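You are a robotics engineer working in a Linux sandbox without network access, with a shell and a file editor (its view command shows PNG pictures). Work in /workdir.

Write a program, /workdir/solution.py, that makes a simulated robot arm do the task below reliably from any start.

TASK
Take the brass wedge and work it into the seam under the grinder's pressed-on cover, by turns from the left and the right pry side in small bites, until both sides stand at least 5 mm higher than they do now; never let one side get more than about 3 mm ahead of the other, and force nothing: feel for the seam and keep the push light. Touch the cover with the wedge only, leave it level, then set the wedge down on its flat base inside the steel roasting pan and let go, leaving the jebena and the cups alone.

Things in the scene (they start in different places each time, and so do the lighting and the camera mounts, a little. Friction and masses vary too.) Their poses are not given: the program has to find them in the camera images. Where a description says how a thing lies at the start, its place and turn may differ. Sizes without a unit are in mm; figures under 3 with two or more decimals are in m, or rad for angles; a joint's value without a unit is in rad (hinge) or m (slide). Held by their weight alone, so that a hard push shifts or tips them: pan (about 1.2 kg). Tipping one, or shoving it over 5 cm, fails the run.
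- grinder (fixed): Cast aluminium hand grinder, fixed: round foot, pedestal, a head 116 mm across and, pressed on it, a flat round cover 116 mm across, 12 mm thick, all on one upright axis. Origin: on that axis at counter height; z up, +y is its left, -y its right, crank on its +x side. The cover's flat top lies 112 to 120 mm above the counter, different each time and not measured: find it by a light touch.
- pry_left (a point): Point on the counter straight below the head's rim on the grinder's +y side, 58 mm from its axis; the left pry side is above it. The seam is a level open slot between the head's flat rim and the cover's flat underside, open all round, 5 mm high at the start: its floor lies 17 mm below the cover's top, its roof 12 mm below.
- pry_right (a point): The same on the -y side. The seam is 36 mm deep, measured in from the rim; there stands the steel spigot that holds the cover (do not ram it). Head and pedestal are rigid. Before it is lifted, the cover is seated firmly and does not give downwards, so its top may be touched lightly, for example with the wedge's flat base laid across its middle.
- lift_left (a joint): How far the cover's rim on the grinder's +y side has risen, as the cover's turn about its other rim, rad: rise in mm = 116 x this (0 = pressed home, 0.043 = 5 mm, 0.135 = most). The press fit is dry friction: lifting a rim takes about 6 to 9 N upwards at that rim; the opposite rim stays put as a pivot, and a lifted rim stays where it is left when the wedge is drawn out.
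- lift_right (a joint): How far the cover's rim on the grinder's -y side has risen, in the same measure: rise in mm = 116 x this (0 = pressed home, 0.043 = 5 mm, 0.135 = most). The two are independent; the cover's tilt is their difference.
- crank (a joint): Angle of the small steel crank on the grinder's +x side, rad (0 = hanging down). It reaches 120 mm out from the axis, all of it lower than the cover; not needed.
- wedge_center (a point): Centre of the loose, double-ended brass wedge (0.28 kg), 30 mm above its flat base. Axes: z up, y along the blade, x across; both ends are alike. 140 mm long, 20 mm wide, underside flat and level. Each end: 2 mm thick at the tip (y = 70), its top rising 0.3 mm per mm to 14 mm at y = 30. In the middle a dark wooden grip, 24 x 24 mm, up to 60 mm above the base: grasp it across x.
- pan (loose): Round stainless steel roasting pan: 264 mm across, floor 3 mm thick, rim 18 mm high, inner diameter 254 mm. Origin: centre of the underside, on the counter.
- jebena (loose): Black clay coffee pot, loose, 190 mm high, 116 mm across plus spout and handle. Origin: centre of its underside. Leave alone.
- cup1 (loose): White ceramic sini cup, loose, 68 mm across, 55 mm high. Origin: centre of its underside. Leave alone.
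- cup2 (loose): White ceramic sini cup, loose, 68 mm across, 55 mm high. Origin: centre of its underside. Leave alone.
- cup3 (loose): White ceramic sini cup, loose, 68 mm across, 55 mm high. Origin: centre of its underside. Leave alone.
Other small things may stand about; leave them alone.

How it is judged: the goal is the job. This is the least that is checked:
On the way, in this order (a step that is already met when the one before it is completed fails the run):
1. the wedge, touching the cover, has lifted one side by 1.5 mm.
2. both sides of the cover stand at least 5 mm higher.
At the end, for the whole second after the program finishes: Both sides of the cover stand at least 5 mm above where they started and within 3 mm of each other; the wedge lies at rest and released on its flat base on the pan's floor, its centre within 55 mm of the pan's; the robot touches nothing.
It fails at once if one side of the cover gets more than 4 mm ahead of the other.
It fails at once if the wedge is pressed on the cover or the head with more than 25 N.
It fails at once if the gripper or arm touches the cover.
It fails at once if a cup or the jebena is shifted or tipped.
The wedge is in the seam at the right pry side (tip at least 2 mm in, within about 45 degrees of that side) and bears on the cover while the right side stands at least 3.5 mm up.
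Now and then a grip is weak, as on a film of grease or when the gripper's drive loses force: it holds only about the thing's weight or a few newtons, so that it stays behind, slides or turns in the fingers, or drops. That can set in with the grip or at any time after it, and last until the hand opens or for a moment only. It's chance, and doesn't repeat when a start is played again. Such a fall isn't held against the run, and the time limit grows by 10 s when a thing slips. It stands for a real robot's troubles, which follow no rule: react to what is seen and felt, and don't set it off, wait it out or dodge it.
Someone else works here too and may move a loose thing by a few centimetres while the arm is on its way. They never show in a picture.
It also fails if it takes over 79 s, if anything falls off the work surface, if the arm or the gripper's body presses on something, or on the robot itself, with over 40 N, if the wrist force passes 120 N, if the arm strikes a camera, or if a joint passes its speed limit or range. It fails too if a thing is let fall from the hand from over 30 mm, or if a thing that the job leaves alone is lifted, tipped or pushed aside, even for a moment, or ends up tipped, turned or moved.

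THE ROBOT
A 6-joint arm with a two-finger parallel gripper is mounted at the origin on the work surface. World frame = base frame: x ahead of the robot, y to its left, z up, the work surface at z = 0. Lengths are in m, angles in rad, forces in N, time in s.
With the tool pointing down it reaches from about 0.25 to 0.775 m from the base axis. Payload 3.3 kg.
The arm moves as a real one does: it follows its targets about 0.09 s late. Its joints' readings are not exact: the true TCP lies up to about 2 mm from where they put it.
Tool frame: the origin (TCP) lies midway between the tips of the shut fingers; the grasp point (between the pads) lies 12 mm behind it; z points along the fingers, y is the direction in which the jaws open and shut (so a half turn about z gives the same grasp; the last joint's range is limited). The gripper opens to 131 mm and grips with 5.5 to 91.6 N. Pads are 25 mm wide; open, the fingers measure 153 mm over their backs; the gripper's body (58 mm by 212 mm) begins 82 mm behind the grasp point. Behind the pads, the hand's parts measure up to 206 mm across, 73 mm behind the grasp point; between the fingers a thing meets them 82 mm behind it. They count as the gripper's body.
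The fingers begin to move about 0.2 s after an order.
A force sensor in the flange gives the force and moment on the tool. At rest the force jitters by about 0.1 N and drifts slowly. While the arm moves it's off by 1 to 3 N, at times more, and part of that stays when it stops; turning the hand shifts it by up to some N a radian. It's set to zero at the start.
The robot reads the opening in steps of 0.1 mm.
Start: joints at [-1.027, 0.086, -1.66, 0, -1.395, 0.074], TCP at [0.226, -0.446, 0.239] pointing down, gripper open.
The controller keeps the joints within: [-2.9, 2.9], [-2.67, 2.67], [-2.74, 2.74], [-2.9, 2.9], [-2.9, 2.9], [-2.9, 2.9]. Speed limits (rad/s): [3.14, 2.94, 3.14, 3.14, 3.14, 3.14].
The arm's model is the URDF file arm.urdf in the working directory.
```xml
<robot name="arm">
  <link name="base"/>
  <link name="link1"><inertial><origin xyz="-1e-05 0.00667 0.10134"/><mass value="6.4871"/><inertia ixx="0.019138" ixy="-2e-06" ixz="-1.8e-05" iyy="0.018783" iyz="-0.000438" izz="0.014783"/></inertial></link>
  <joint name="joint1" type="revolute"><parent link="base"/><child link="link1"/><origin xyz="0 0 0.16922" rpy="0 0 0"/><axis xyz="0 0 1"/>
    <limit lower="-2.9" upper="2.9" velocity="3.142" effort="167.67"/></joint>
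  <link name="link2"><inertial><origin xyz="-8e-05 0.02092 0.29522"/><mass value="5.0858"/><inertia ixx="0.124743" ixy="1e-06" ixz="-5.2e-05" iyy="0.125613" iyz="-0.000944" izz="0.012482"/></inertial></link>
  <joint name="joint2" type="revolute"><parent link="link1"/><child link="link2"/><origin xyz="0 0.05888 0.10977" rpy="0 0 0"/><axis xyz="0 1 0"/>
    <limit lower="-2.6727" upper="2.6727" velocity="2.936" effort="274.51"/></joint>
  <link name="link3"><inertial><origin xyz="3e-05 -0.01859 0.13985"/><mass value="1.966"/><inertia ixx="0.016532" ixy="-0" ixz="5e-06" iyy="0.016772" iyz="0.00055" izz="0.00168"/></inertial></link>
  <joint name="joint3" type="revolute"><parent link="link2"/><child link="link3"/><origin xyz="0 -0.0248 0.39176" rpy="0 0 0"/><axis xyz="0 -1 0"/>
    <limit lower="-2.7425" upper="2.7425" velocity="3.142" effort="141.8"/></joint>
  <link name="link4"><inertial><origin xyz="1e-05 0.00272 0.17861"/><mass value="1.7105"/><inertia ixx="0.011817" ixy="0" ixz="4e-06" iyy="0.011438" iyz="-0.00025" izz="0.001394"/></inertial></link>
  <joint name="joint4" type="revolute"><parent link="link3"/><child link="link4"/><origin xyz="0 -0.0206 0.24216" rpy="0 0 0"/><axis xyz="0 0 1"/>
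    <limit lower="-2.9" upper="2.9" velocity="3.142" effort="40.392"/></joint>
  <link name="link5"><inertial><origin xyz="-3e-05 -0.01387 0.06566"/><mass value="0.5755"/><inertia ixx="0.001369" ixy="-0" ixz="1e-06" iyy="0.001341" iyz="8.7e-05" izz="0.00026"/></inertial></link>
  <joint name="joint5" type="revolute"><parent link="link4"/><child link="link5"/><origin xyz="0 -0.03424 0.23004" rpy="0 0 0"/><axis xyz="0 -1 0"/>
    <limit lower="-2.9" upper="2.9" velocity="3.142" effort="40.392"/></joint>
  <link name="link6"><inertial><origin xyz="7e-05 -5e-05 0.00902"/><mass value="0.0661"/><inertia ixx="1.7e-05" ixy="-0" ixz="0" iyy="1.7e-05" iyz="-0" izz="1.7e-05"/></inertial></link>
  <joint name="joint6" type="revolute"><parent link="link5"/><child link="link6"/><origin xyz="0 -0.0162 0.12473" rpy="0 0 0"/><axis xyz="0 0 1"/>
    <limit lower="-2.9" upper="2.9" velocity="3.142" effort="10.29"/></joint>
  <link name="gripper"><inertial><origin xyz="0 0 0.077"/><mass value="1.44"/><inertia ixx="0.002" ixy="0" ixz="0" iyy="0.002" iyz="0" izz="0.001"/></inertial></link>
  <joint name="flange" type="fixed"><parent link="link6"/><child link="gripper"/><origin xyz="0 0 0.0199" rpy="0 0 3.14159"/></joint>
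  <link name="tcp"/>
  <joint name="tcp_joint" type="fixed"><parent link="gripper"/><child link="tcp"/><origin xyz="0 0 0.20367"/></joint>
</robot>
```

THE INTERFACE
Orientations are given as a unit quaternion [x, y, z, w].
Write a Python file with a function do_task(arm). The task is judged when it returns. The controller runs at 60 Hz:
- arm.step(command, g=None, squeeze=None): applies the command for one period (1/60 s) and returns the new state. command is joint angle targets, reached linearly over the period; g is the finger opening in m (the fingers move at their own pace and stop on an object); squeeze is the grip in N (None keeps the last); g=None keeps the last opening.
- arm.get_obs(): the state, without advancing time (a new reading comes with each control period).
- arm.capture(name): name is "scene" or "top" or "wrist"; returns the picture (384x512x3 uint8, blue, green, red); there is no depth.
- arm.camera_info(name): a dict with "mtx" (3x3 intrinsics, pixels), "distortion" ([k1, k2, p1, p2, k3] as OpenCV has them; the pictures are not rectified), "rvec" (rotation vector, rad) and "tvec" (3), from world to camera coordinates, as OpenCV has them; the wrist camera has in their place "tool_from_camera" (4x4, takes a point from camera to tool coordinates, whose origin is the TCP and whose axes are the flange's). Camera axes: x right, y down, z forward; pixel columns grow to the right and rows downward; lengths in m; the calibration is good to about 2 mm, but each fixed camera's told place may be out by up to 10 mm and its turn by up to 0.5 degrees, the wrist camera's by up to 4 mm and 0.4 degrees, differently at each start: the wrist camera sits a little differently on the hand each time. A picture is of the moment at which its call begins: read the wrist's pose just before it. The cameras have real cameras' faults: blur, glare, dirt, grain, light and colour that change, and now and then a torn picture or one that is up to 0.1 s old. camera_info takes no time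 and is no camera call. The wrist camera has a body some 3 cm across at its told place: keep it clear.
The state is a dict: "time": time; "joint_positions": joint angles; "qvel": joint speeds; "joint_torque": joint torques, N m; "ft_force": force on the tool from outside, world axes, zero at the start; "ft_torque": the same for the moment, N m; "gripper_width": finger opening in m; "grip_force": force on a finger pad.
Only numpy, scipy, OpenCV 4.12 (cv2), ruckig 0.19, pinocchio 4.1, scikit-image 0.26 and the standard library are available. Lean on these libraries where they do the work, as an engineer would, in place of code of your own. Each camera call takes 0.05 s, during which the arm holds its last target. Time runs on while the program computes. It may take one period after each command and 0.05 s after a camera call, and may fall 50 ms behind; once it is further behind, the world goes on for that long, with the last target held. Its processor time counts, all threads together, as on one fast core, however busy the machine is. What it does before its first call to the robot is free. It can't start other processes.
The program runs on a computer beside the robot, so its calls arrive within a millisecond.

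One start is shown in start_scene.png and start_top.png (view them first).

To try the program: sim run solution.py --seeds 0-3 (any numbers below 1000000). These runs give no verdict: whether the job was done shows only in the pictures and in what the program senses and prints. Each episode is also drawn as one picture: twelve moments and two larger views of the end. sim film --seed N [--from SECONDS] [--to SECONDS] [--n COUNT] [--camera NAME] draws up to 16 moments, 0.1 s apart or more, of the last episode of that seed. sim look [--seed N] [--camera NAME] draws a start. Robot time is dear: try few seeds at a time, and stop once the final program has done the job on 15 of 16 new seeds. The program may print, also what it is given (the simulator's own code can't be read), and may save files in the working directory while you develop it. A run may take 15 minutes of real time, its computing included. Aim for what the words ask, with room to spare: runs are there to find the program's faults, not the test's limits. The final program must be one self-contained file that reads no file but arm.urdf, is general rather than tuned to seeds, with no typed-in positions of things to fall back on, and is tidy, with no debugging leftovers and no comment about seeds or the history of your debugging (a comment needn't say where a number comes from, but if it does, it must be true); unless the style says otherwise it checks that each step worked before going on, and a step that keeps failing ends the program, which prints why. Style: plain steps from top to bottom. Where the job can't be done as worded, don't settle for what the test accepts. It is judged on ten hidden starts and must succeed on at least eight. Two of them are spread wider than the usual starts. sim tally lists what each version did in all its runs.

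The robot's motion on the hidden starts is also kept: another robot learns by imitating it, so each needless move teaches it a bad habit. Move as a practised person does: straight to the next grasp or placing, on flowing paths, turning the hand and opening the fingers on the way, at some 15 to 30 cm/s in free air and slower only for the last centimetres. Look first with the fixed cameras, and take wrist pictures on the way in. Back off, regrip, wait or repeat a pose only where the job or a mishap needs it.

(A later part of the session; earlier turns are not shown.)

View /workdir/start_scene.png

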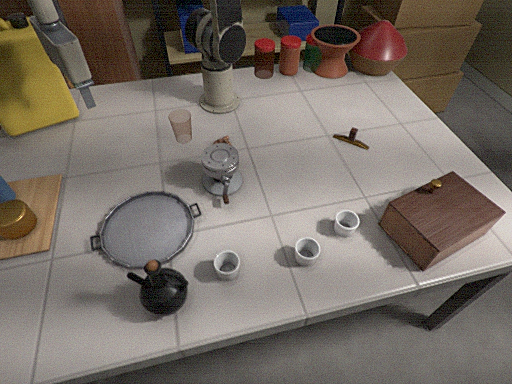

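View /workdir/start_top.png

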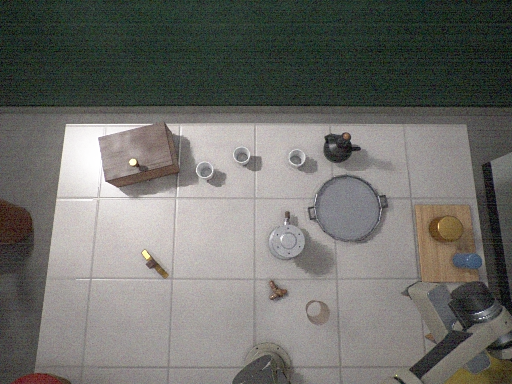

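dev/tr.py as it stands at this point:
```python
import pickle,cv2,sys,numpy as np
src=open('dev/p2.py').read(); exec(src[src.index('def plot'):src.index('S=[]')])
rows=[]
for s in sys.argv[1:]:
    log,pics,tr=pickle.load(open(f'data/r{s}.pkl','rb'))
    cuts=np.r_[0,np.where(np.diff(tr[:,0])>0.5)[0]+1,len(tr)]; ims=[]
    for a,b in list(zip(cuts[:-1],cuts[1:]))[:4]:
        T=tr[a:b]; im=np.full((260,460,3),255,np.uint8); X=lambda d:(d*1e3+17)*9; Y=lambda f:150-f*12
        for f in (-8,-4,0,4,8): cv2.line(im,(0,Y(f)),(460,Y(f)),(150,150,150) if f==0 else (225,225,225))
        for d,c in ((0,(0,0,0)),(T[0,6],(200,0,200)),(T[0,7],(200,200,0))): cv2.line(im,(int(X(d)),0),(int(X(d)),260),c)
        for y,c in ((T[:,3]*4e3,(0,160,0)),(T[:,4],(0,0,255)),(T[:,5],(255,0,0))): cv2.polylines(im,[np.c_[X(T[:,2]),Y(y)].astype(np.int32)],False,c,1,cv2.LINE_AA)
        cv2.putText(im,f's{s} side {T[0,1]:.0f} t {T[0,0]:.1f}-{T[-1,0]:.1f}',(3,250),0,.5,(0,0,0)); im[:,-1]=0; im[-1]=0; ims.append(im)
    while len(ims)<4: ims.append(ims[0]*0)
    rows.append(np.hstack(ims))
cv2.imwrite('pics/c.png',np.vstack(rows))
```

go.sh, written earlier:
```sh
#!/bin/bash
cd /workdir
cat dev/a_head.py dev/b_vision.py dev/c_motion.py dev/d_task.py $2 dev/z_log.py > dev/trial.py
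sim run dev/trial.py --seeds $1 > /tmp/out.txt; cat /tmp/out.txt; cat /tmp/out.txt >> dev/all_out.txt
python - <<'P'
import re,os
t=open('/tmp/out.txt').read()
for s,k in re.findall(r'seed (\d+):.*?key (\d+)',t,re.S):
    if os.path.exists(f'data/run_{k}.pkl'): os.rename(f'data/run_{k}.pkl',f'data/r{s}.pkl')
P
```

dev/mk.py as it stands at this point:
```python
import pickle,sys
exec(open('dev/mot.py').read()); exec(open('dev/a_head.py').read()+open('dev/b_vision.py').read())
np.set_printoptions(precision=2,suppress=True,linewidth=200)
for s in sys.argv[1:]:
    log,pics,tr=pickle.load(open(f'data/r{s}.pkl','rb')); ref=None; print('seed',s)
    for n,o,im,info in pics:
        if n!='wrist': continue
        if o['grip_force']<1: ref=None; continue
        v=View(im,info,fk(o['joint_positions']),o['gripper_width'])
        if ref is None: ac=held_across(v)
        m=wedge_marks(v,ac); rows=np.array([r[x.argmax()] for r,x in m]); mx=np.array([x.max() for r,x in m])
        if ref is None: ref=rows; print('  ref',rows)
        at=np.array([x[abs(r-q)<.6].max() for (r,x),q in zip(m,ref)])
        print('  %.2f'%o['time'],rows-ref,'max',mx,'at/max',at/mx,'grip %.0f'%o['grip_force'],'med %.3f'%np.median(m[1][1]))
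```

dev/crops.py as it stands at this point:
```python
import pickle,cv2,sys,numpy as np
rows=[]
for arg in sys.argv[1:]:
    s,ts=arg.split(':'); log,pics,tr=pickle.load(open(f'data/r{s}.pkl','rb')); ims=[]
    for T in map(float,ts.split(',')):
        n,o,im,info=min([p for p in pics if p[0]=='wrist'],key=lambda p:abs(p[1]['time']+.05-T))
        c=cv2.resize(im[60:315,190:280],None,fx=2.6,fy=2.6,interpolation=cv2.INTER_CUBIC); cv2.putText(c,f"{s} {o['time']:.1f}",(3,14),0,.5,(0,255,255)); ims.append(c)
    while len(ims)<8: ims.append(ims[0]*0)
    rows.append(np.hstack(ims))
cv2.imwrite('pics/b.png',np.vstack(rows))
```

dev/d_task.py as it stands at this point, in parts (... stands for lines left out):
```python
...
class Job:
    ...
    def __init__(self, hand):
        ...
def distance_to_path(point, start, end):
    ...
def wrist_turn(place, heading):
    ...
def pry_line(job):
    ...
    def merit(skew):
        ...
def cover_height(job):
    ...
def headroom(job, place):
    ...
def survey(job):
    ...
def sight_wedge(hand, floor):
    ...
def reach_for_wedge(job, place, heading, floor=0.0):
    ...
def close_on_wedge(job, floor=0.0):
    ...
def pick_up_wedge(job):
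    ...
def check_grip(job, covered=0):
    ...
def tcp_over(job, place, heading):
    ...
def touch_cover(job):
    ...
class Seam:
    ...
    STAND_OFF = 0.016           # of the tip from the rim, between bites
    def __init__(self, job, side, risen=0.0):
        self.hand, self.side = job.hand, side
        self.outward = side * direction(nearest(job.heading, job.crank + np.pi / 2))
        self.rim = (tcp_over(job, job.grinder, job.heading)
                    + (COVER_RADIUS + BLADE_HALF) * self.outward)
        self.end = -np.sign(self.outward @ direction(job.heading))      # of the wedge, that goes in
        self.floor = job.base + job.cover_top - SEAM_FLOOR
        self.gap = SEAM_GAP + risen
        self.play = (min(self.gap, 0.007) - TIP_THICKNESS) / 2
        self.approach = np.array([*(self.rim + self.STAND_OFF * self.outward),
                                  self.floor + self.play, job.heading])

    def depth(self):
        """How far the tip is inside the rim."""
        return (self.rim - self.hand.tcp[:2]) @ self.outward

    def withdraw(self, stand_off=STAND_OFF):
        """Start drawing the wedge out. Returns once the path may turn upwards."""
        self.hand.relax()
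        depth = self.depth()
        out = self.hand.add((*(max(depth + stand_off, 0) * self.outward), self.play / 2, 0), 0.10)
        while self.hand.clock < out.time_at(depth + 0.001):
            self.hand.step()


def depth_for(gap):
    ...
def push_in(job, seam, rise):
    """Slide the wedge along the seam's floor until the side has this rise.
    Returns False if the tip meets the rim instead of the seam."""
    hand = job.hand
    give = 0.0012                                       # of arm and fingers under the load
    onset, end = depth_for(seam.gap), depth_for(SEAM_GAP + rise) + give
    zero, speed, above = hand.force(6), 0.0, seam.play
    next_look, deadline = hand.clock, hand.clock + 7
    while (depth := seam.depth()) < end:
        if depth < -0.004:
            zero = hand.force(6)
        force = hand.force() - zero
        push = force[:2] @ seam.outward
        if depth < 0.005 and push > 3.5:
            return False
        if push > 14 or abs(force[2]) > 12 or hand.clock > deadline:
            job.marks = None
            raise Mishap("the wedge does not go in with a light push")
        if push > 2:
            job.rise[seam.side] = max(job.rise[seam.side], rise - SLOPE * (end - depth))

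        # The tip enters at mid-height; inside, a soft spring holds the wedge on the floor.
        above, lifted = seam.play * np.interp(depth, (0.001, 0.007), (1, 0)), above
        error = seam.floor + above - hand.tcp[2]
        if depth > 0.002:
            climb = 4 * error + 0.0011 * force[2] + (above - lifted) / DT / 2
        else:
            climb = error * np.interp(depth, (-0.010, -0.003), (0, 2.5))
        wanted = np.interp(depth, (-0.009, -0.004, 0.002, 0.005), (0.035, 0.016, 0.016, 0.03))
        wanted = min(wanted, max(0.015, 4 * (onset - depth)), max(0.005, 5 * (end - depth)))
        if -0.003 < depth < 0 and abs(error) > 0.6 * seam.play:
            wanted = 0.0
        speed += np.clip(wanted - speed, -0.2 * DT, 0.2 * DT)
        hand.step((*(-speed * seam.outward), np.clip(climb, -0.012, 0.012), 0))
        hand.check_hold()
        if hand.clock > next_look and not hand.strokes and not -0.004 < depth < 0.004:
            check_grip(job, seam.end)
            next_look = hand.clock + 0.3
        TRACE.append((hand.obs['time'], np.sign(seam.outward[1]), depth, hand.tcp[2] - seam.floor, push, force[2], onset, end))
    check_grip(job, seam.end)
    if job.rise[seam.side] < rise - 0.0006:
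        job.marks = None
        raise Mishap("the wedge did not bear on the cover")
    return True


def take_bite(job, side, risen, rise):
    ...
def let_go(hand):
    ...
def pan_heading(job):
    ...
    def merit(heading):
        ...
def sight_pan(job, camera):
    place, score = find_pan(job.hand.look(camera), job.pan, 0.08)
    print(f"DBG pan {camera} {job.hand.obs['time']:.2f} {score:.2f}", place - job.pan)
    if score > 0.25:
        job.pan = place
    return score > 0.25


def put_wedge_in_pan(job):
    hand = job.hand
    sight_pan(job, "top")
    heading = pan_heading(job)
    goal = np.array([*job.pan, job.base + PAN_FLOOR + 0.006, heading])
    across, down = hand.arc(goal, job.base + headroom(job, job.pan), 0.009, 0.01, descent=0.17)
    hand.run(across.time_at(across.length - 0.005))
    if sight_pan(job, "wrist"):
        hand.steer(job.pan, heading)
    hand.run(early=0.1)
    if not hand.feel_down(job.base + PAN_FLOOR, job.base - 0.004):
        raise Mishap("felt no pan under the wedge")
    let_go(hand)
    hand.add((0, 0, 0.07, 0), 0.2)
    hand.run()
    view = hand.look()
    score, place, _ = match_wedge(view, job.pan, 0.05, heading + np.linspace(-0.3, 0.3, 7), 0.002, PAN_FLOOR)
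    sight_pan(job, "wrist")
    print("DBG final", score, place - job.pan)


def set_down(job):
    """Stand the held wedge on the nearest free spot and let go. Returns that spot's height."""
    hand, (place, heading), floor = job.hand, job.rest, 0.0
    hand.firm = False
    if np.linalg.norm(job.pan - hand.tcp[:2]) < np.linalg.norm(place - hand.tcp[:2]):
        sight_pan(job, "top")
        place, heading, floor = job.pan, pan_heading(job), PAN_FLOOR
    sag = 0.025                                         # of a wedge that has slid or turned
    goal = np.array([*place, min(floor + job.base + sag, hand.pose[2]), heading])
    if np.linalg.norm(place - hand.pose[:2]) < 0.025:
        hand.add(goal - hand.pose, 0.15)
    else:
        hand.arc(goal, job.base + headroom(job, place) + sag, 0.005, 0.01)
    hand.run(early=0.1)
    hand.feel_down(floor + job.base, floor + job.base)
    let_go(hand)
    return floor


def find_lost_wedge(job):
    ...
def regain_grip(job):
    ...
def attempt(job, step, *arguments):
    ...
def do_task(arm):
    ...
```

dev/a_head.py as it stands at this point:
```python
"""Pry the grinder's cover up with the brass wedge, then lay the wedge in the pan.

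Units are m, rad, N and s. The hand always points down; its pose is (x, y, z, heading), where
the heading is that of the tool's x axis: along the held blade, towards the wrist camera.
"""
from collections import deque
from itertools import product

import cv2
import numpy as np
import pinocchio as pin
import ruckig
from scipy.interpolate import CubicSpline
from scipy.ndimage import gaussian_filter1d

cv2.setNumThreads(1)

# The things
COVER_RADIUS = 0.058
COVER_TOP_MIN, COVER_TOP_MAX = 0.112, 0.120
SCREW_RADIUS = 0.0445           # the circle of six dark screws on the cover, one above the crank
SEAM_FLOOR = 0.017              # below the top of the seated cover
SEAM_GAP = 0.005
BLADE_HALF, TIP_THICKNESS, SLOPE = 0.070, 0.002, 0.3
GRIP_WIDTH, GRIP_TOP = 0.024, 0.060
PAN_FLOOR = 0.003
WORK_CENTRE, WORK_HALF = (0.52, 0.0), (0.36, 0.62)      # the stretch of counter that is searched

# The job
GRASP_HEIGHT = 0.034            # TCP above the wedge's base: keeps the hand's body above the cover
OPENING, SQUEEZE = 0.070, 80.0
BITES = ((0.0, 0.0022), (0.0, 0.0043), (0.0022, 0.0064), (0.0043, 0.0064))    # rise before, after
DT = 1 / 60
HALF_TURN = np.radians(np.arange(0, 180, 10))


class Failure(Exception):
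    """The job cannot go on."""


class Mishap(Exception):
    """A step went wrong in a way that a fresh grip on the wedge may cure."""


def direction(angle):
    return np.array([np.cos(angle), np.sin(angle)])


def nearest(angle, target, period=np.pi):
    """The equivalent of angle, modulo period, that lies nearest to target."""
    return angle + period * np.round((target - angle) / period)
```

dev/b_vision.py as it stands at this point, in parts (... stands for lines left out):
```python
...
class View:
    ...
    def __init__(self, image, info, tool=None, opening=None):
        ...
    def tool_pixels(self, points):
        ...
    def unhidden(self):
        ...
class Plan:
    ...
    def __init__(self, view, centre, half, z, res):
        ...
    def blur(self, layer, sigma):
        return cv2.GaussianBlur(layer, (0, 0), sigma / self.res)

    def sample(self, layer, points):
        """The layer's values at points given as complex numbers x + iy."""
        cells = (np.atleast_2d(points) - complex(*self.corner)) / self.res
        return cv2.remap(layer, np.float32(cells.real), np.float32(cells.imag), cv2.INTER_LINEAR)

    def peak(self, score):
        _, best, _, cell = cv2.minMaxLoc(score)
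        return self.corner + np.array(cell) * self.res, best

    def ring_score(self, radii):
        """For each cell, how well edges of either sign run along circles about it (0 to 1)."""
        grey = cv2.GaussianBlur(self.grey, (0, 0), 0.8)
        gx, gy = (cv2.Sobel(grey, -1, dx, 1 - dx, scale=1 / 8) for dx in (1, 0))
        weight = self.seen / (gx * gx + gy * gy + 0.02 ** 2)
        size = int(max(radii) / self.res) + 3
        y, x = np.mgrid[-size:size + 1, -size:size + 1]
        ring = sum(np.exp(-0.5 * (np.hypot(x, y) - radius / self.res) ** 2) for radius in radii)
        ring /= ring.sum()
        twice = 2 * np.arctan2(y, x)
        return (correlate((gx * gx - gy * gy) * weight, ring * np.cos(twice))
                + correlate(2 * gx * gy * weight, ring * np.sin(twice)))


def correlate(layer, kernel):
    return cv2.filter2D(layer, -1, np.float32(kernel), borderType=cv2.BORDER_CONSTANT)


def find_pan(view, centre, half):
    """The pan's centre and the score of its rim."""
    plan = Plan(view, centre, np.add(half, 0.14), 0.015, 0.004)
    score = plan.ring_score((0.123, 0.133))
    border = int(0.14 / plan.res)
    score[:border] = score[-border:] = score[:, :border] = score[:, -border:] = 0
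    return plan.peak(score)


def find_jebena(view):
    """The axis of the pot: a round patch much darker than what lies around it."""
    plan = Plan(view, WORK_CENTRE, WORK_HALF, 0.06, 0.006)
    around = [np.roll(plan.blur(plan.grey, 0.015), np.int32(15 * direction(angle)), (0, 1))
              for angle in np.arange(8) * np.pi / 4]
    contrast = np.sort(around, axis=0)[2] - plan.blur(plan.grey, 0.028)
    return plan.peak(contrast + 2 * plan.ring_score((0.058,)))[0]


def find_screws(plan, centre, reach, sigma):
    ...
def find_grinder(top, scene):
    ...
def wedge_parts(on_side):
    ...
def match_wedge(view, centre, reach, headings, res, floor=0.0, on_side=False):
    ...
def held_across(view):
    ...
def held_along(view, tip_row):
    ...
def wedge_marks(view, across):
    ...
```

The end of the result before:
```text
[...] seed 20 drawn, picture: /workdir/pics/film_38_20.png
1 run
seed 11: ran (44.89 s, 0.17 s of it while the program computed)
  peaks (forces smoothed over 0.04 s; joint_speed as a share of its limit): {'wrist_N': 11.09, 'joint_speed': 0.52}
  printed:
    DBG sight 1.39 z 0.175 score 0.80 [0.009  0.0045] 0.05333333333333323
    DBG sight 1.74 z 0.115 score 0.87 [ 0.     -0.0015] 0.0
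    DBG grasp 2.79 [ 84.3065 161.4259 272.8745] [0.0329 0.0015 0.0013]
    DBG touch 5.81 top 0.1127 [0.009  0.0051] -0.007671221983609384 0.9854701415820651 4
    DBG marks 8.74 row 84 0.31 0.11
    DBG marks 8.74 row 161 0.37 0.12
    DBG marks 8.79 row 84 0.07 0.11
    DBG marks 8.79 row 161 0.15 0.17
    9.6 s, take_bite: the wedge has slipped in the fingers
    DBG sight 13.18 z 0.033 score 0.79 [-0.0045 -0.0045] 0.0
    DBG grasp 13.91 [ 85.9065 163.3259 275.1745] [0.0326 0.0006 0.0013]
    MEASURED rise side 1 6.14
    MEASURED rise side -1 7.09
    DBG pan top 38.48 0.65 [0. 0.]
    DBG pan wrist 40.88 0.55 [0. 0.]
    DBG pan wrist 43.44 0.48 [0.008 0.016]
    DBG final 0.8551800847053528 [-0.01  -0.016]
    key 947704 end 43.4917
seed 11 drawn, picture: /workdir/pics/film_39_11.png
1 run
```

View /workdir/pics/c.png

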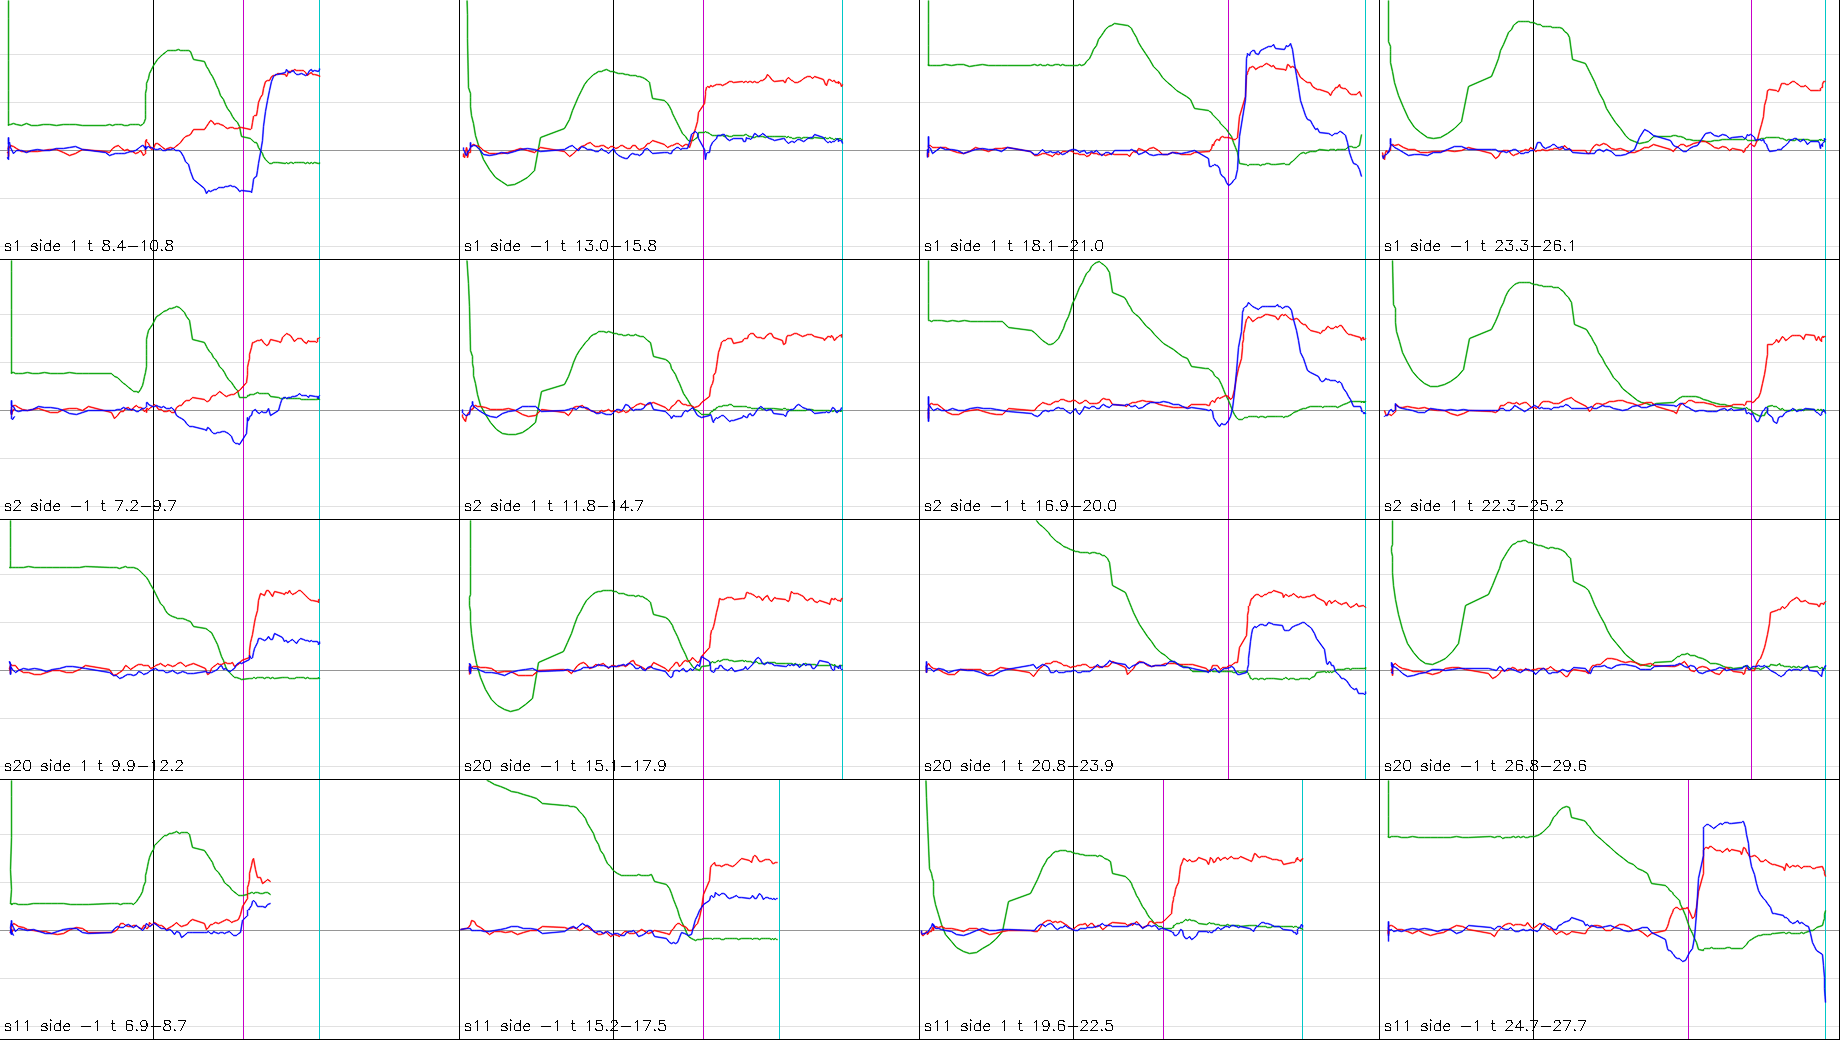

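```bash
cd /workdir; cat > dev/pn.py <<'E'
import pickle,sys
exec(open('dev/mot.py').read()); exec(open('dev/a_head.py').read()+open('dev/b_vision.py').read())
rows=[]
for s in sys.argv[1:]:
    log,pics,tr=pickle.load(open(f'data/r{s}.pkl','rb')); ims=[]
    end=fk(log[-1][2]['joint_positions'])[:2,3]
    for n,o,im,info in pics[-4:-1]:
        v=View(im,info,fk(o['joint_positions']),o['gripper_width']) if n=='wrist' else View(im,info)
        p,sc=find_pan(v,end,0.08); a=np.linspace(0,6.3,60); im=im.copy()
        for r in (.132,):
            uv=cv2.projectPoints(np.c_[p[0]+r*np.cos(a),p[1]+r*np.sin(a),a*0+.018],cv2.Rodrigues(v.rot)[0],v.shift,v.mtx,v.distortion)[0][:,0]
            for u in uv: cv2.circle(im,tuple(u.astype(int)),1,(0,0,255),-1)
        cv2.putText(im,f'{s} {((p-end)*1e3).round()} {sc:.2f}',(5,375),0,.6,(0,255,255),2); ims.append(im)
    rows.append(np.hstack(ims))
cv2.imwrite('pics/b.png',np.vstack(rows))
E
python dev/pn.py 20 11 3 2
```

View /workdir/pics/b.png

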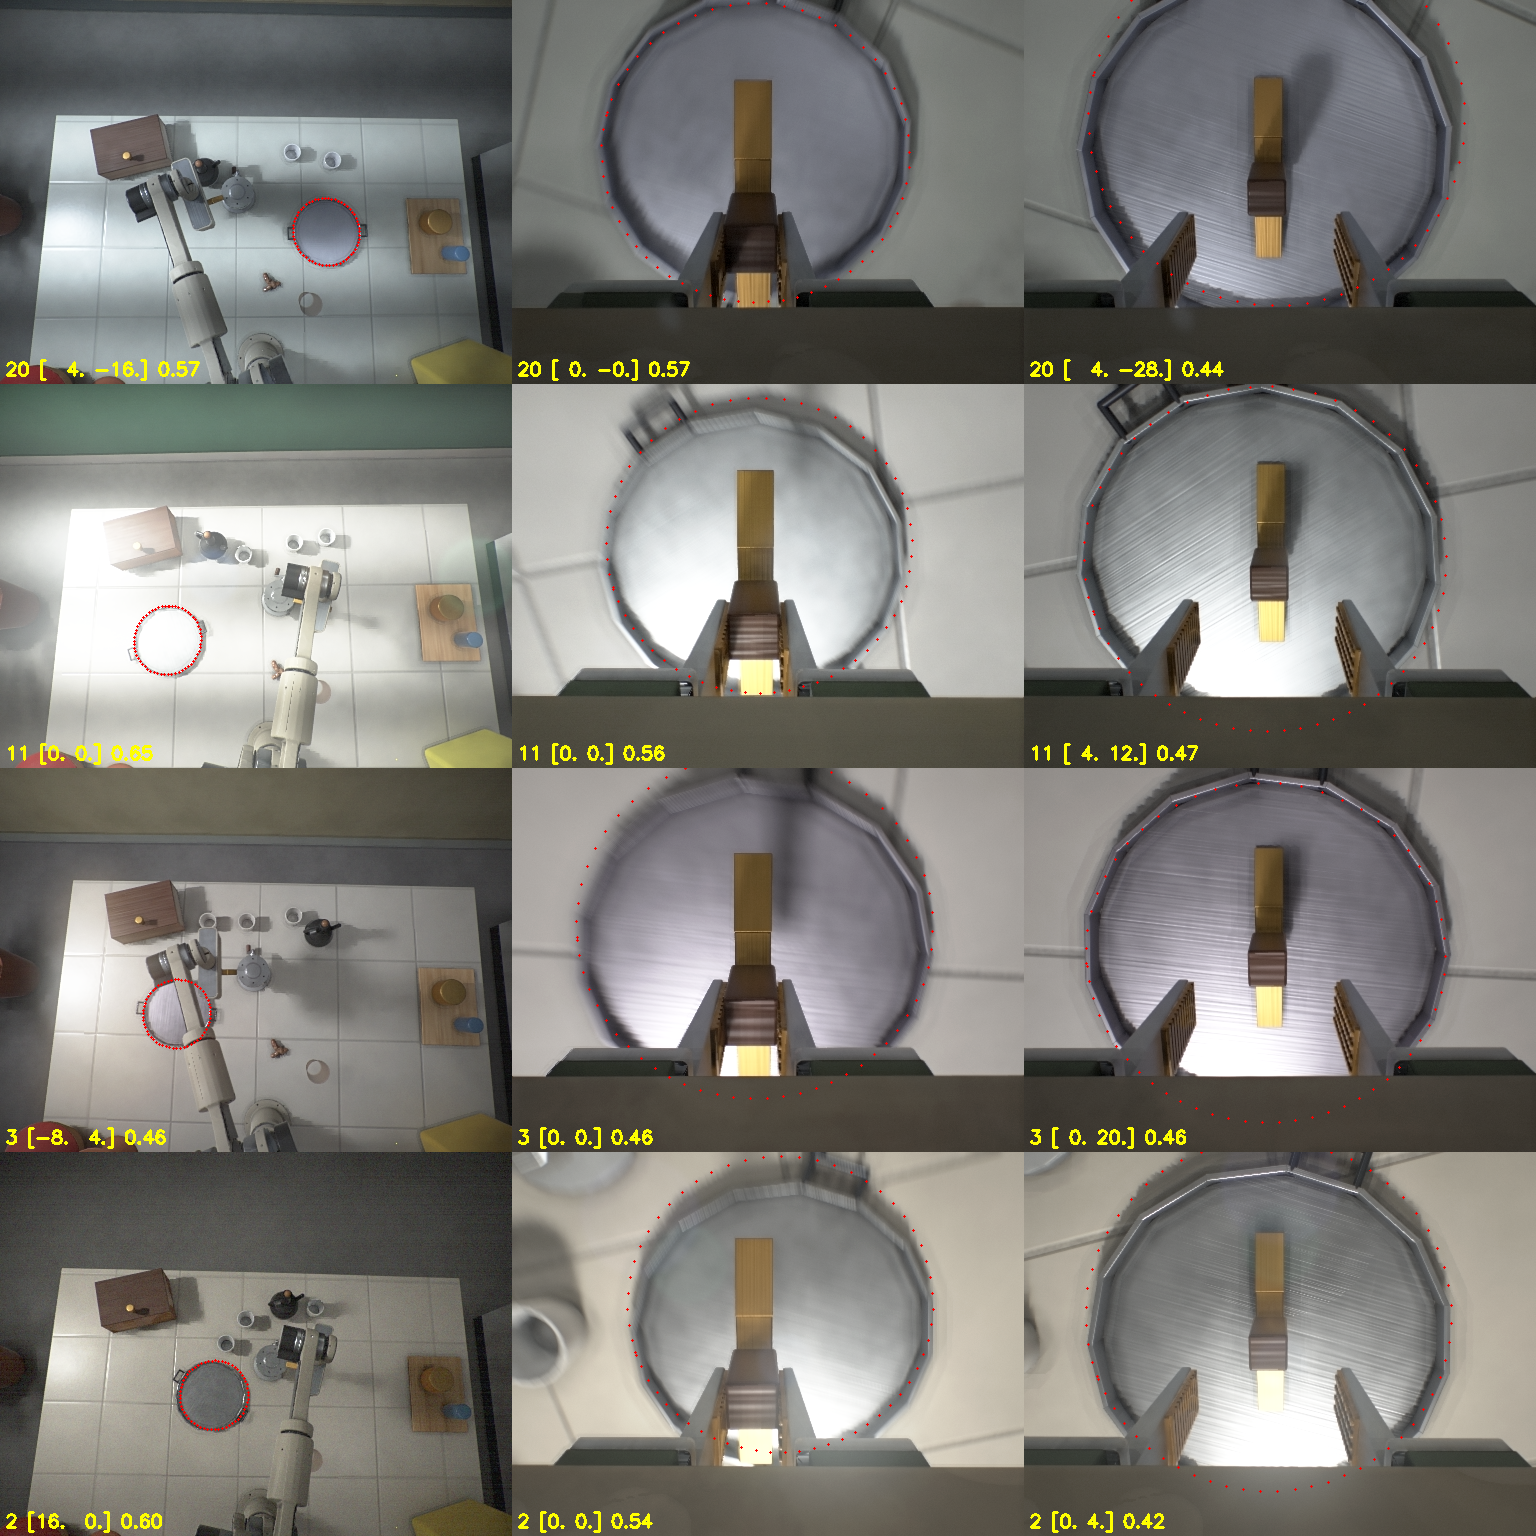

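```bash
cd /workdir; python - <<'E'
def sub(a,b,new):
    global s
    i=s.index(a); j=s.index(b,i) if b else len(s); s=s[:i]+new+s[j:]
def rep(a,b):
    global s
    assert a in s,a
    s=s.replace(a,b)
s=open('dev/d_task.py').read()
rep('''        self.play = (min(self.gap, 0.007) - TIP_THICKNESS) / 2
''','')
rep("self.floor + self.play, job.heading])","self.floor + self.height(-self.STAND_OFF), job.heading])")
rep('''    def depth(self):''','''    @staticmethod
    def height(depth):
        """Of the wedge's base above the floor: it sinks to mid-seam for the tip, then settles."""
        return np.interp(depth, (-0.012, -0.005, 0.0, 0.005), (0.0025, 0.0015, 0.0015, 0.0002))

    def depth(self):''')
rep("self.play / 2, 0), 0.10)","0.001, 0), 0.10)")
rep("hand.force(6), 0.0, seam.play","hand.force(6), 0.0, seam.height(seam.depth())")
sub("        # The tip enters at","        speed +=",'''        # Follow the planned height, yielding readily to the floor and a little to the cover.
        above, last = seam.height(depth), above
        error = seam.floor + above - hand.tcp[2]
        climb = (above - last) / DT + error * np.interp(depth, (-0.008, -0.003), (0, 2.5))
        if depth > 0.001:
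            climb += 0.0011 * max(force[2] - 1, 0) + 0.0003 * min(force[2] + 1, 0)

        # Slow at the rim and under the load; the tip enters only at the right height.
        wanted = np.interp(depth, (-0.009, -0.004, 0.006, 0.009), (0.035, 0.014, 0.014, 0.03))
        wanted = min(wanted, max(0.014, 4 * (onset - depth)), max(0.005, 5 * (end - depth)))
        if -0.003 < depth < 0 and abs(error) > 0.001:
            wanted = 0.0
''')
sub("def put_wedge_in_pan","def set_down",'''def put_wedge_in_pan(job):
    """Stand the wedge in the middle of the pan, let go, lift the hand clear and look."""
    hand = job.hand
    sight_pan(job, "top")
    heading = pan_heading(job)
    goal = np.array([*job.pan, job.base + PAN_FLOOR + 0.006, heading])
    across, _ = hand.arc(goal, job.base + headroom(job, job.pan), 0.009, 0.015, descent=0.17)
    hand.run(across.time_at(across.length - 0.004))
    sight_pan(job, "wrist")
    if np.linalg.norm(job.pan - goal[:2]) > 0.015:
        hand.steer(job.pan, heading)
    hand.run(early=0.1)
    if not hand.feel_down(job.base + PAN_FLOOR, job.base - 0.004):
        job.marks = None
        raise Mishap("felt no pan under the wedge")
    let_go(hand)
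    hand.add((0, 0, 0.07, 0), 0.2)
    hand.run()
    sight_pan(job, "wrist")
    score, place, _ = match_wedge(hand.look(), hand.tcp[:2], 0.03, heading + np.linspace(-0.3, 0.3, 7),
                                  0.002, PAN_FLOOR)
    print("DBG final", score, place - job.pan)
    if score < 0.36 or np.linalg.norm(place - job.pan) > 0.045:
        raise Mishap("the wedge does not stand in the middle of the pan")


''')
open('dev/d_task.py','w').write(s)
s=open('dev/a_head.py').read()
rep("SCREW_RADIUS = 0.0445 ","SCREW_RADIUS = 0.044  ")
open('dev/a_head.py','w').write(s)
E
cat > dev/pn2.py <<'E'
import pickle,sys
exec(open('dev/mot.py').read()); src=open('dev/a_head.py').read()+open('dev/b_vision.py').read()
for radii,eps,res in (("(0.123, 0.133)",.02,.004),("(0.124, 0.130)",.02,.004),("(0.124, 0.130)",.05,.004),("(0.127,)",.04,.004),("(0.123, 0.128)",.04,.003)):
    exec(src.replace("(0.123, 0.133)",radii).replace("0.02 ** 2",f"{eps} ** 2").replace("0.015, 0.004)",f"0.015, {res})")); print(radii,eps,res)
    for s in (0,1,2,3,11,20):
        log,pics,tr=pickle.load(open(f'data/r{s}.pkl','rb')); end=fk(log[-1][2]['joint_positions'])[:2,3]; o_=''
        for n,o,im,info in pics[-4:]:
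            v=View(im,info,fk(o['joint_positions']),o['gripper_width']) if n=='wrist' else View(im,info)
            p,sc=find_pan(v,end,0.08); o_+=f' | {str(((p-end)*1e3).round()):12s} {sc:.2f}'
        print('  ',s,o_)
E
python dev/pn2.py
```

```text
(0.123, 0.133) 0.02 0.004
   0  | [8. 0.]      0.57 | [0. 0.]      0.53 | [4. 8.]      0.41 | [4. 8.]      0.41
   1  | [-12.  20.]  0.65 | [ 0. -0.]    0.50 | [0. 4.]      0.47 | [0. 4.]      0.47
   2  | [16.  0.]    0.60 | [0. 0.]      0.54 | [0. 4.]      0.42 | [0. 4.]      0.42
   3  | [-8.  4.]    0.46 | [0. 0.]      0.46 | [ 0. 20.]    0.46 | [ 0. 16.]    0.46
   11  | [0. 0.]      0.65 | [0. 0.]      0.56 | [ 4. 12.]    0.47 | [ 4. 12.]    0.47
   20  | [  4. -16.]  0.57 | [ 0. -0.]    0.57 | [  4. -28.]  0.44 | [  4. -28.]  0.44
(0.124, 0.130) 0.02 0.004
   0  | [12.  0.]    0.58 | [ 4. -4.]    0.55 | [ 0. 16.]    0.43 | [ 0. 16.]    0.43
   1  | [-12.  16.]  0.67 | [-4.  4.]    0.52 | [20. 20.]    0.49 | [0. 8.]      0.49
   2  | [20.  4.]    0.62 | [-4. -4.]    0.57 | [12.  8.]    0.43 | [12.  8.]    0.43
   3  | [-12.   4.]  0.50 | [-4. -4.]    0.47 | [-4. 24.]    0.48 | [-4. 24.]    0.48
   11  | [0. 0.]      0.67 | [-4.  0.]    0.58 | [ 8. 20.]    0.48 | [ 8. 20.]    0.48
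   20  | [ -4. -12.]  0.58 | [0. 4.]      0.61 | [  4. -28.]  0.45 | [  4. -28.]  0.45
(0.124, 0.130) 0.05 0.004
   0  | [12.  0.]    0.40 | [ 4. -4.]    0.43 | [ 0. 12.]    0.34 | [ 0. 12.]    0.34
   1  | [12. 24.]    0.46 | [ 0. -0.]    0.43 | [20. 16.]    0.41 | [20. 16.]    0.40
   2  | [20.  4.]    0.48 | [-4. -4.]    0.48 | [-4. -4.]    0.36 | [-4. -4.]    0.36
   3  | [-8.  0.]    0.42 | [-4. -4.]    0.41 | [ 0. -8.]    0.39 | [ 0. -8.]    0.39
   11  | [0. 0.]      0.44 | [-4.  0.]    0.48 | [0. 8.]      0.40 | [0. 8.]      0.40
   20  | [  8. -20.]  0.38 | [0. 4.]      0.48 | [  4. -28.]  0.38 | [  4. -28.]  0.39
(0.127,) 0.04 0.004
   0  | [12.  0.]    0.47 | [ 4. -4.]    0.50 | [8. 0.]      0.38 | [ 0. 12.]    0.38
   1  | [12. 20.]    0.54 | [-4.  4.]    0.48 | [20. 20.]    0.46 | [20. 20.]    0.45
   2  | [20.  4.]    0.54 | [-4. -4.]    0.54 | [-4. -4.]    0.40 | [-4. -4.]    0.40
   3  | [-8.  0.]    0.46 | [-4. -8.]    0.45 | [-4. -8.]    0.43 | [-4. -8.]    0.43
   11  | [0. 0.]      0.52 | [-4.  0.]    0.53 | [0. 8.]      0.43 | [0. 8.]      0.44
   20  | [  8. -24.]  0.46 | [0. 4.]      0.55 | [  4. -32.]  0.43 | [  4. -32.]  0.43
(0.123, 0.128) 0.04 0.003
   0  | [ 6. -9.]    0.40 | [-9. -6.]    0.47 | [3. 6.]      0.39 | [3. 6.]      0.38
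   1  | [12. 24.]    0.50 | [21. 18.]    0.46 | [21. 15.]    0.45 | [21. 15.]    0.45
   2  | [18.  6.]    0.47 | [-3. -3.]    0.49 | [9. 9.]      0.39 | [9. 9.]      0.39
   3  | [-9.  0.]    0.43 | [-3. -9.]    0.42 | [6. 6.]      0.42 | [6. 6.]      0.42
   11  | [-3. -3.]    0.49 | [-3. -3.]    0.50 | [0. 6.]      0.41 | [-3.  6.]    0.40
   20  | [  3. -18.]  0.45 | [ 3. -0.]    0.53 | [ 0. -0.]    0.40 | [ 0. -0.]    0.41
```

```bash
cd /workdir; cat > dev/pn3.py <<'E'
import pickle,sys,time
exec(open('dev/mot.py').read()); exec(open('dev/a_head.py').read()+open('dev/b_vision.py').read())
def refine(view,centre,mode):
    res=0.002
    plan=Plan(view,centre,0.18,0.016,res)
    if mode==0: e=abs(plan.blur(plan.grey,0.0012)-plan.blur(plan.grey,0.003))
    elif mode==1: e=np.minimum(abs(plan.blur(plan.grey,0.0012)-plan.blur(plan.grey,0.003)),0.08)
    else: e=np.minimum(abs(plan.blur(plan.grey,0.002)-plan.blur(plan.grey,0.006)),0.12)
    seen=cv2.erode(plan.seen,np.ones((5,5)))
    y,x=np.mgrid[-72:73,-72:73]*res; ring=np.exp(-0.5*((np.hypot(x,y)-0.129)/0.004)**2)
    sc=correlate(e*seen,ring)/(correlate(seen,ring)+0.3*ring.sum()); b=71; sc[:b]=sc[-b:]=0; sc[:,:b]=sc[:,-b:]=0
    return plan.peak(sc)
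for mode in range(3):
    print(mode)
    for s in (0,1,2,3,11,20):
        log,pics,tr=pickle.load(open(f'data/r{s}.pkl','rb')); end=fk(log[-1][2]['joint_positions'])[:2,3]; o_=''
        for n,o,im,info in pics[-4:]:
            v=View(im,info,fk(o['joint_positions']),o['gripper_width']) if n=='wrist' else View(im,info)
            t=time.process_time(); p,sc=find_pan(v,end,0.08); p,sc=refine(v,p,mode); o_+=f' | {str(((p-end)*1e3).round()):12s} {sc:.3f}'
        print('  ',s,o_,time.process_time()-t)
E
python dev/pn3.py
```

```text
0
   0  | [4. 0.]      0.026 | [-2.  0.]    0.035 | [0. 2.]      0.044 | [0. 2.]      0.044 0.014333174999999976
   1  | [ 6. 28.]    0.035 | [16.  8.]    0.041 | [18. 12.]    0.063 | [18. 12.]    0.063 0.013279079999999999
   2  | [14. 16.]    0.039 | [ 0. 14.]    0.025 | [ 4. 18.]    0.044 | [ 4. 18.]    0.045 0.013392305999999854
   3  | [-4.  4.]    0.030 | [ 0. 10.]    0.034 | [ 0. 14.]    0.062 | [ 0. 14.]    0.062 0.016985391000000183
   11  | [0. 0.]      0.023 | [8. 2.]      0.041 | [8. 8.]      0.063 | [8. 8.]      0.063 0.01751175699999985
   20  | [  4. -16.]  0.032 | [ 4. -8.]    0.042 | [ 4. -6.]    0.050 | [ 4. -6.]    0.050 0.018177047
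1
   0  | [4. 0.]      0.024 | [-2.  0.]    0.033 | [0. 2.]      0.034 | [0. 2.]      0.034 0.018364242999999947
   1  | [ 6. 28.]    0.031 | [16.  8.]    0.032 | [18. 12.]    0.041 | [18. 12.]    0.041 0.017359840000000126
   2  | [14. 16.]    0.032 | [ 4. 12.]    0.024 | [ 6. 18.]    0.034 | [ 6. 18.]    0.034 0.017054318999999873
   3  | [0. 4.]      0.026 | [ 0. 10.]    0.028 | [ 0. 14.]    0.041 | [ 0. 14.]    0.041 0.017432322000000333
   11  | [0. 0.]      0.023 | [8. 4.]      0.032 | [ 8. 10.]    0.040 | [ 8. 10.]    0.040 0.017146415000000026
   20  | [  4. -16.]  0.028 | [ 4. -8.]    0.036 | [ 4. -6.]    0.035 | [ 4. -6.]    0.035 0.01455124200000002
2
   0  | [ 4. -2.]    0.042 | [-4. -4.]    0.050 | [0. 0.]      0.048 | [0. 0.]      0.048 0.013490538000000107
   1  | [ 6. 28.]    0.051 | [16.  4.]    0.054 | [16. 12.]    0.057 | [16. 12.]    0.058 0.013720171000000114
   2  | [14. 16.]    0.057 | [0. 8.]      0.049 | [-2. 16.]    0.049 | [-2. 18.]    0.049 0.013622961999999905
   3  | [0. 2.]      0.051 | [-2.  6.]    0.049 | [-2. 10.]    0.057 | [ 0. 10.]    0.057 0.013776991000000294
   11  | [ 0. -2.]    0.039 | [ 6. -2.]    0.054 | [4. 8.]      0.055 | [4. 6.]      0.055 0.013911584000000143
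   20  | [  4. -16.]  0.046 | [  6. -14.]  0.054 | [ 2. -6.]    0.051 | [ 2. -6.]    0.051 0.014424120000000151
```

```bash
cd /workdir; python - <<'E'
def sub(a,b,new):
    global s
    i=s.index(a); j=s.index(b,i) if b else len(s); s=s[:i]+new+s[j:]
def rep(a,b):
    global s
    assert a in s,a
    s=s.replace(a,b)
s=open('dev/b_vision.py').read()
sub("def find_pan","def find_jebena",'''def find_pan(view, centre, reach):
    """The pan's centre and the score of its rim. The rim's fine lines tell it from its shadow."""
    plan = Plan(view, centre, np.add(reach, 0.14), 0.015, 0.004)
    centre, score = plan.peak(plan.ring_score((0.123, 0.133)), margin=0.14)
    plan = Plan(view, centre, 0.18, 0.016, 0.002)
    lines = np.minimum(abs(plan.blur(plan.grey, 0.0012) - plan.blur(plan.grey, 0.003)), 0.08)
    seen = cv2.erode(plan.seen, np.ones((5, 5)))
    rim = np.exp(-0.5 * ((np.hypot(*np.mgrid[-72:73, -72:73]) * plan.res - 0.129) / 0.004) ** 2)
    fit = correlate(lines * seen, rim) / (correlate(seen, rim) + 0.3 * rim.sum())
    return plan.peak(fit, margin=0.142)[0], score


''')
sub("    def peak(self","    def ring_score",'''    def peak(self, score, margin=0.0):
        """The place and value of the highest score that lies at least margin inside the map."""
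        skip, (rows, columns) = int(margin / self.res), score.shape
        _, best, _, cell = cv2.minMaxLoc(score[skip:rows - skip, skip:columns - skip])
        return self.corner + (np.array(cell) + skip) * self.res, best

''')
open('dev/b_vision.py','w').write(s)
s=open('dev/d_task.py').read()
rep("goal[:2]) > 0.015:","goal[:2]) > 0.018:")
open('dev/d_task.py','w').write(s)
E
dev/go.sh 4-9 | grep -v "DBG sight\|DBG grasp\|drawn"; python dev/tr.py 4 5 6 7 8 9
```

View /workdir/pics/c.png

```text
seed 4: ran (32.36 s, 0.16 s of it while the program computed)
  peaks (forces smoothed over 0.04 s; joint_speed as a share of its limit): {'wrist_N': 8.62, 'joint_speed': 0.28}
  printed:
    DBG touch 7.37 top 0.1182 [ 0.0059 -0.0015] 1.3133904531136158 0.9896319696481908 4
    DBG pan top 27.73 0.49 [0. 0.]
    DBG pan wrist 28.73 0.42 [ 0.012 -0.004]
    DBG pan wrist 30.88 0.43 [0. 0.]
    DBG final 0.7770477533340454 [-0.012   0.0031]
    key 849101 end 30.9833
seed 5: ran (32.64 s, 0.17 s of it while the program computed)
  peaks (forces smoothed over 0.04 s; joint_speed as a share of its limit): {'wrist_N': 8.21, 'joint_speed': 0.58}
  printed:
    DBG touch 7.17 top 0.1153 [0.003  0.0032] 1.1584330220281822 0.9947841768896597 4
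    DBG pan top 27.45 0.59 [ 0. -0.]
    DBG pan wrist 29.00 0.52 [ 0.006 -0.01 ]
    DBG pan wrist 31.15 0.53 [0.002 0.002]
    DBG final 0.9257282614707947 [-0.0062  0.0092]
    key 814276 end 31.25
seed 6: ran (32.29 s, 0.16 s of it while the program computed)
  peaks (forces smoothed over 0.04 s; joint_speed as a share of its limit): {'wrist_N': 11.91, 'joint_speed': 0.27}
  printed:
    DBG touch 7.47 top 0.1175 [-0.0001  0.0064] 0.6537920291734642 1.0140885464501375 3
    DBG pan top 27.88 0.35 [0.002 0.   ]
    DBG pan wrist 28.69 0.36 [-0.002  0.006]
    DBG pan wrist 30.81 0.44 [ 0.    -0.002]
    DBG final 0.7525495886802673 [-0.0001 -0.0044]
    key 581707 end 30.9083
seed 7: ran (33.58 s, 0.13 s of it while the program computed)
  peaks (forces smoothed over 0.04 s; joint_speed as a share of its limit): {'wrist_N': 7.75, 'joint_speed': 0.26}
  printed:
    DBG touch 8.66 top 0.1121 [0.002  0.0038] 0.6872654248230834 1.007253734590173 4
    DBG pan top 28.79 0.64 [-0.002  0.002]
    DBG pan wrist 29.98 0.44 [ 0.002 -0.002]
    DBG pan wrist 32.12 0.45 [-0.002  0.   ]
    DBG final 0.7891938090324402 [0.0021 0.0074]
    key 753336 end 32.225
seed 8: ran (32.22 s, 0.15 s of it while the program computed)
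  peaks (forces smoothed over 0.04 s; joint_speed as a share of its limit): {'wrist_N': 10.53, 'joint_speed': 0.59}; upsets: ['wedge was moved 16 mm at 3.1 s']
  printed:
    DBG marks 7.27 row 277 0.63 0.09
    DBG touch 7.27 top 0.1154 [-0.0018  0.0035] 0.6948993107521524 1.0067382729542993 4
    DBG marks 27.02 row 163 0.70 0.04
    DBG marks 27.12 row 163 0.48 0.07
    DBG marks 27.17 row 163 0.59 0.06
    DBG pan top 27.73 0.42 [-0.    -0.004]
    DBG pan wrist 28.57 0.48 [0.    0.002]
    DBG pan wrist 30.73 0.47 [0.002 0.002]
    DBG final 0.9178599715232849 [-0.002  -0.0025]
    key 448771 end 30.8333
seed 9: ran (7.16 s, 0.06 s of it while the program computed)
  peaks (forces smoothed over 0.04 s; joint_speed as a share of its limit): {'wrist_N': 4.71, 'joint_speed': 0.45}; upsets: ['wedge was moved 22 mm at 1.5 s']
  printed:
    Stopped: the wrist camera does not show the cover
    key 968169 end 5.8583
6 run
Traceback (most recent call last):
  File "/workdir/dev/tr.py", line 6, in <module>
    cuts=np.r_[0,np.where(np.diff(tr[:,0])>0.5)[0]+1,len(tr)]; ims=[]
                                  ~~^^^^^
IndexError: too many indices for array: array is 1-dimensional, but 2 were indexed
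```

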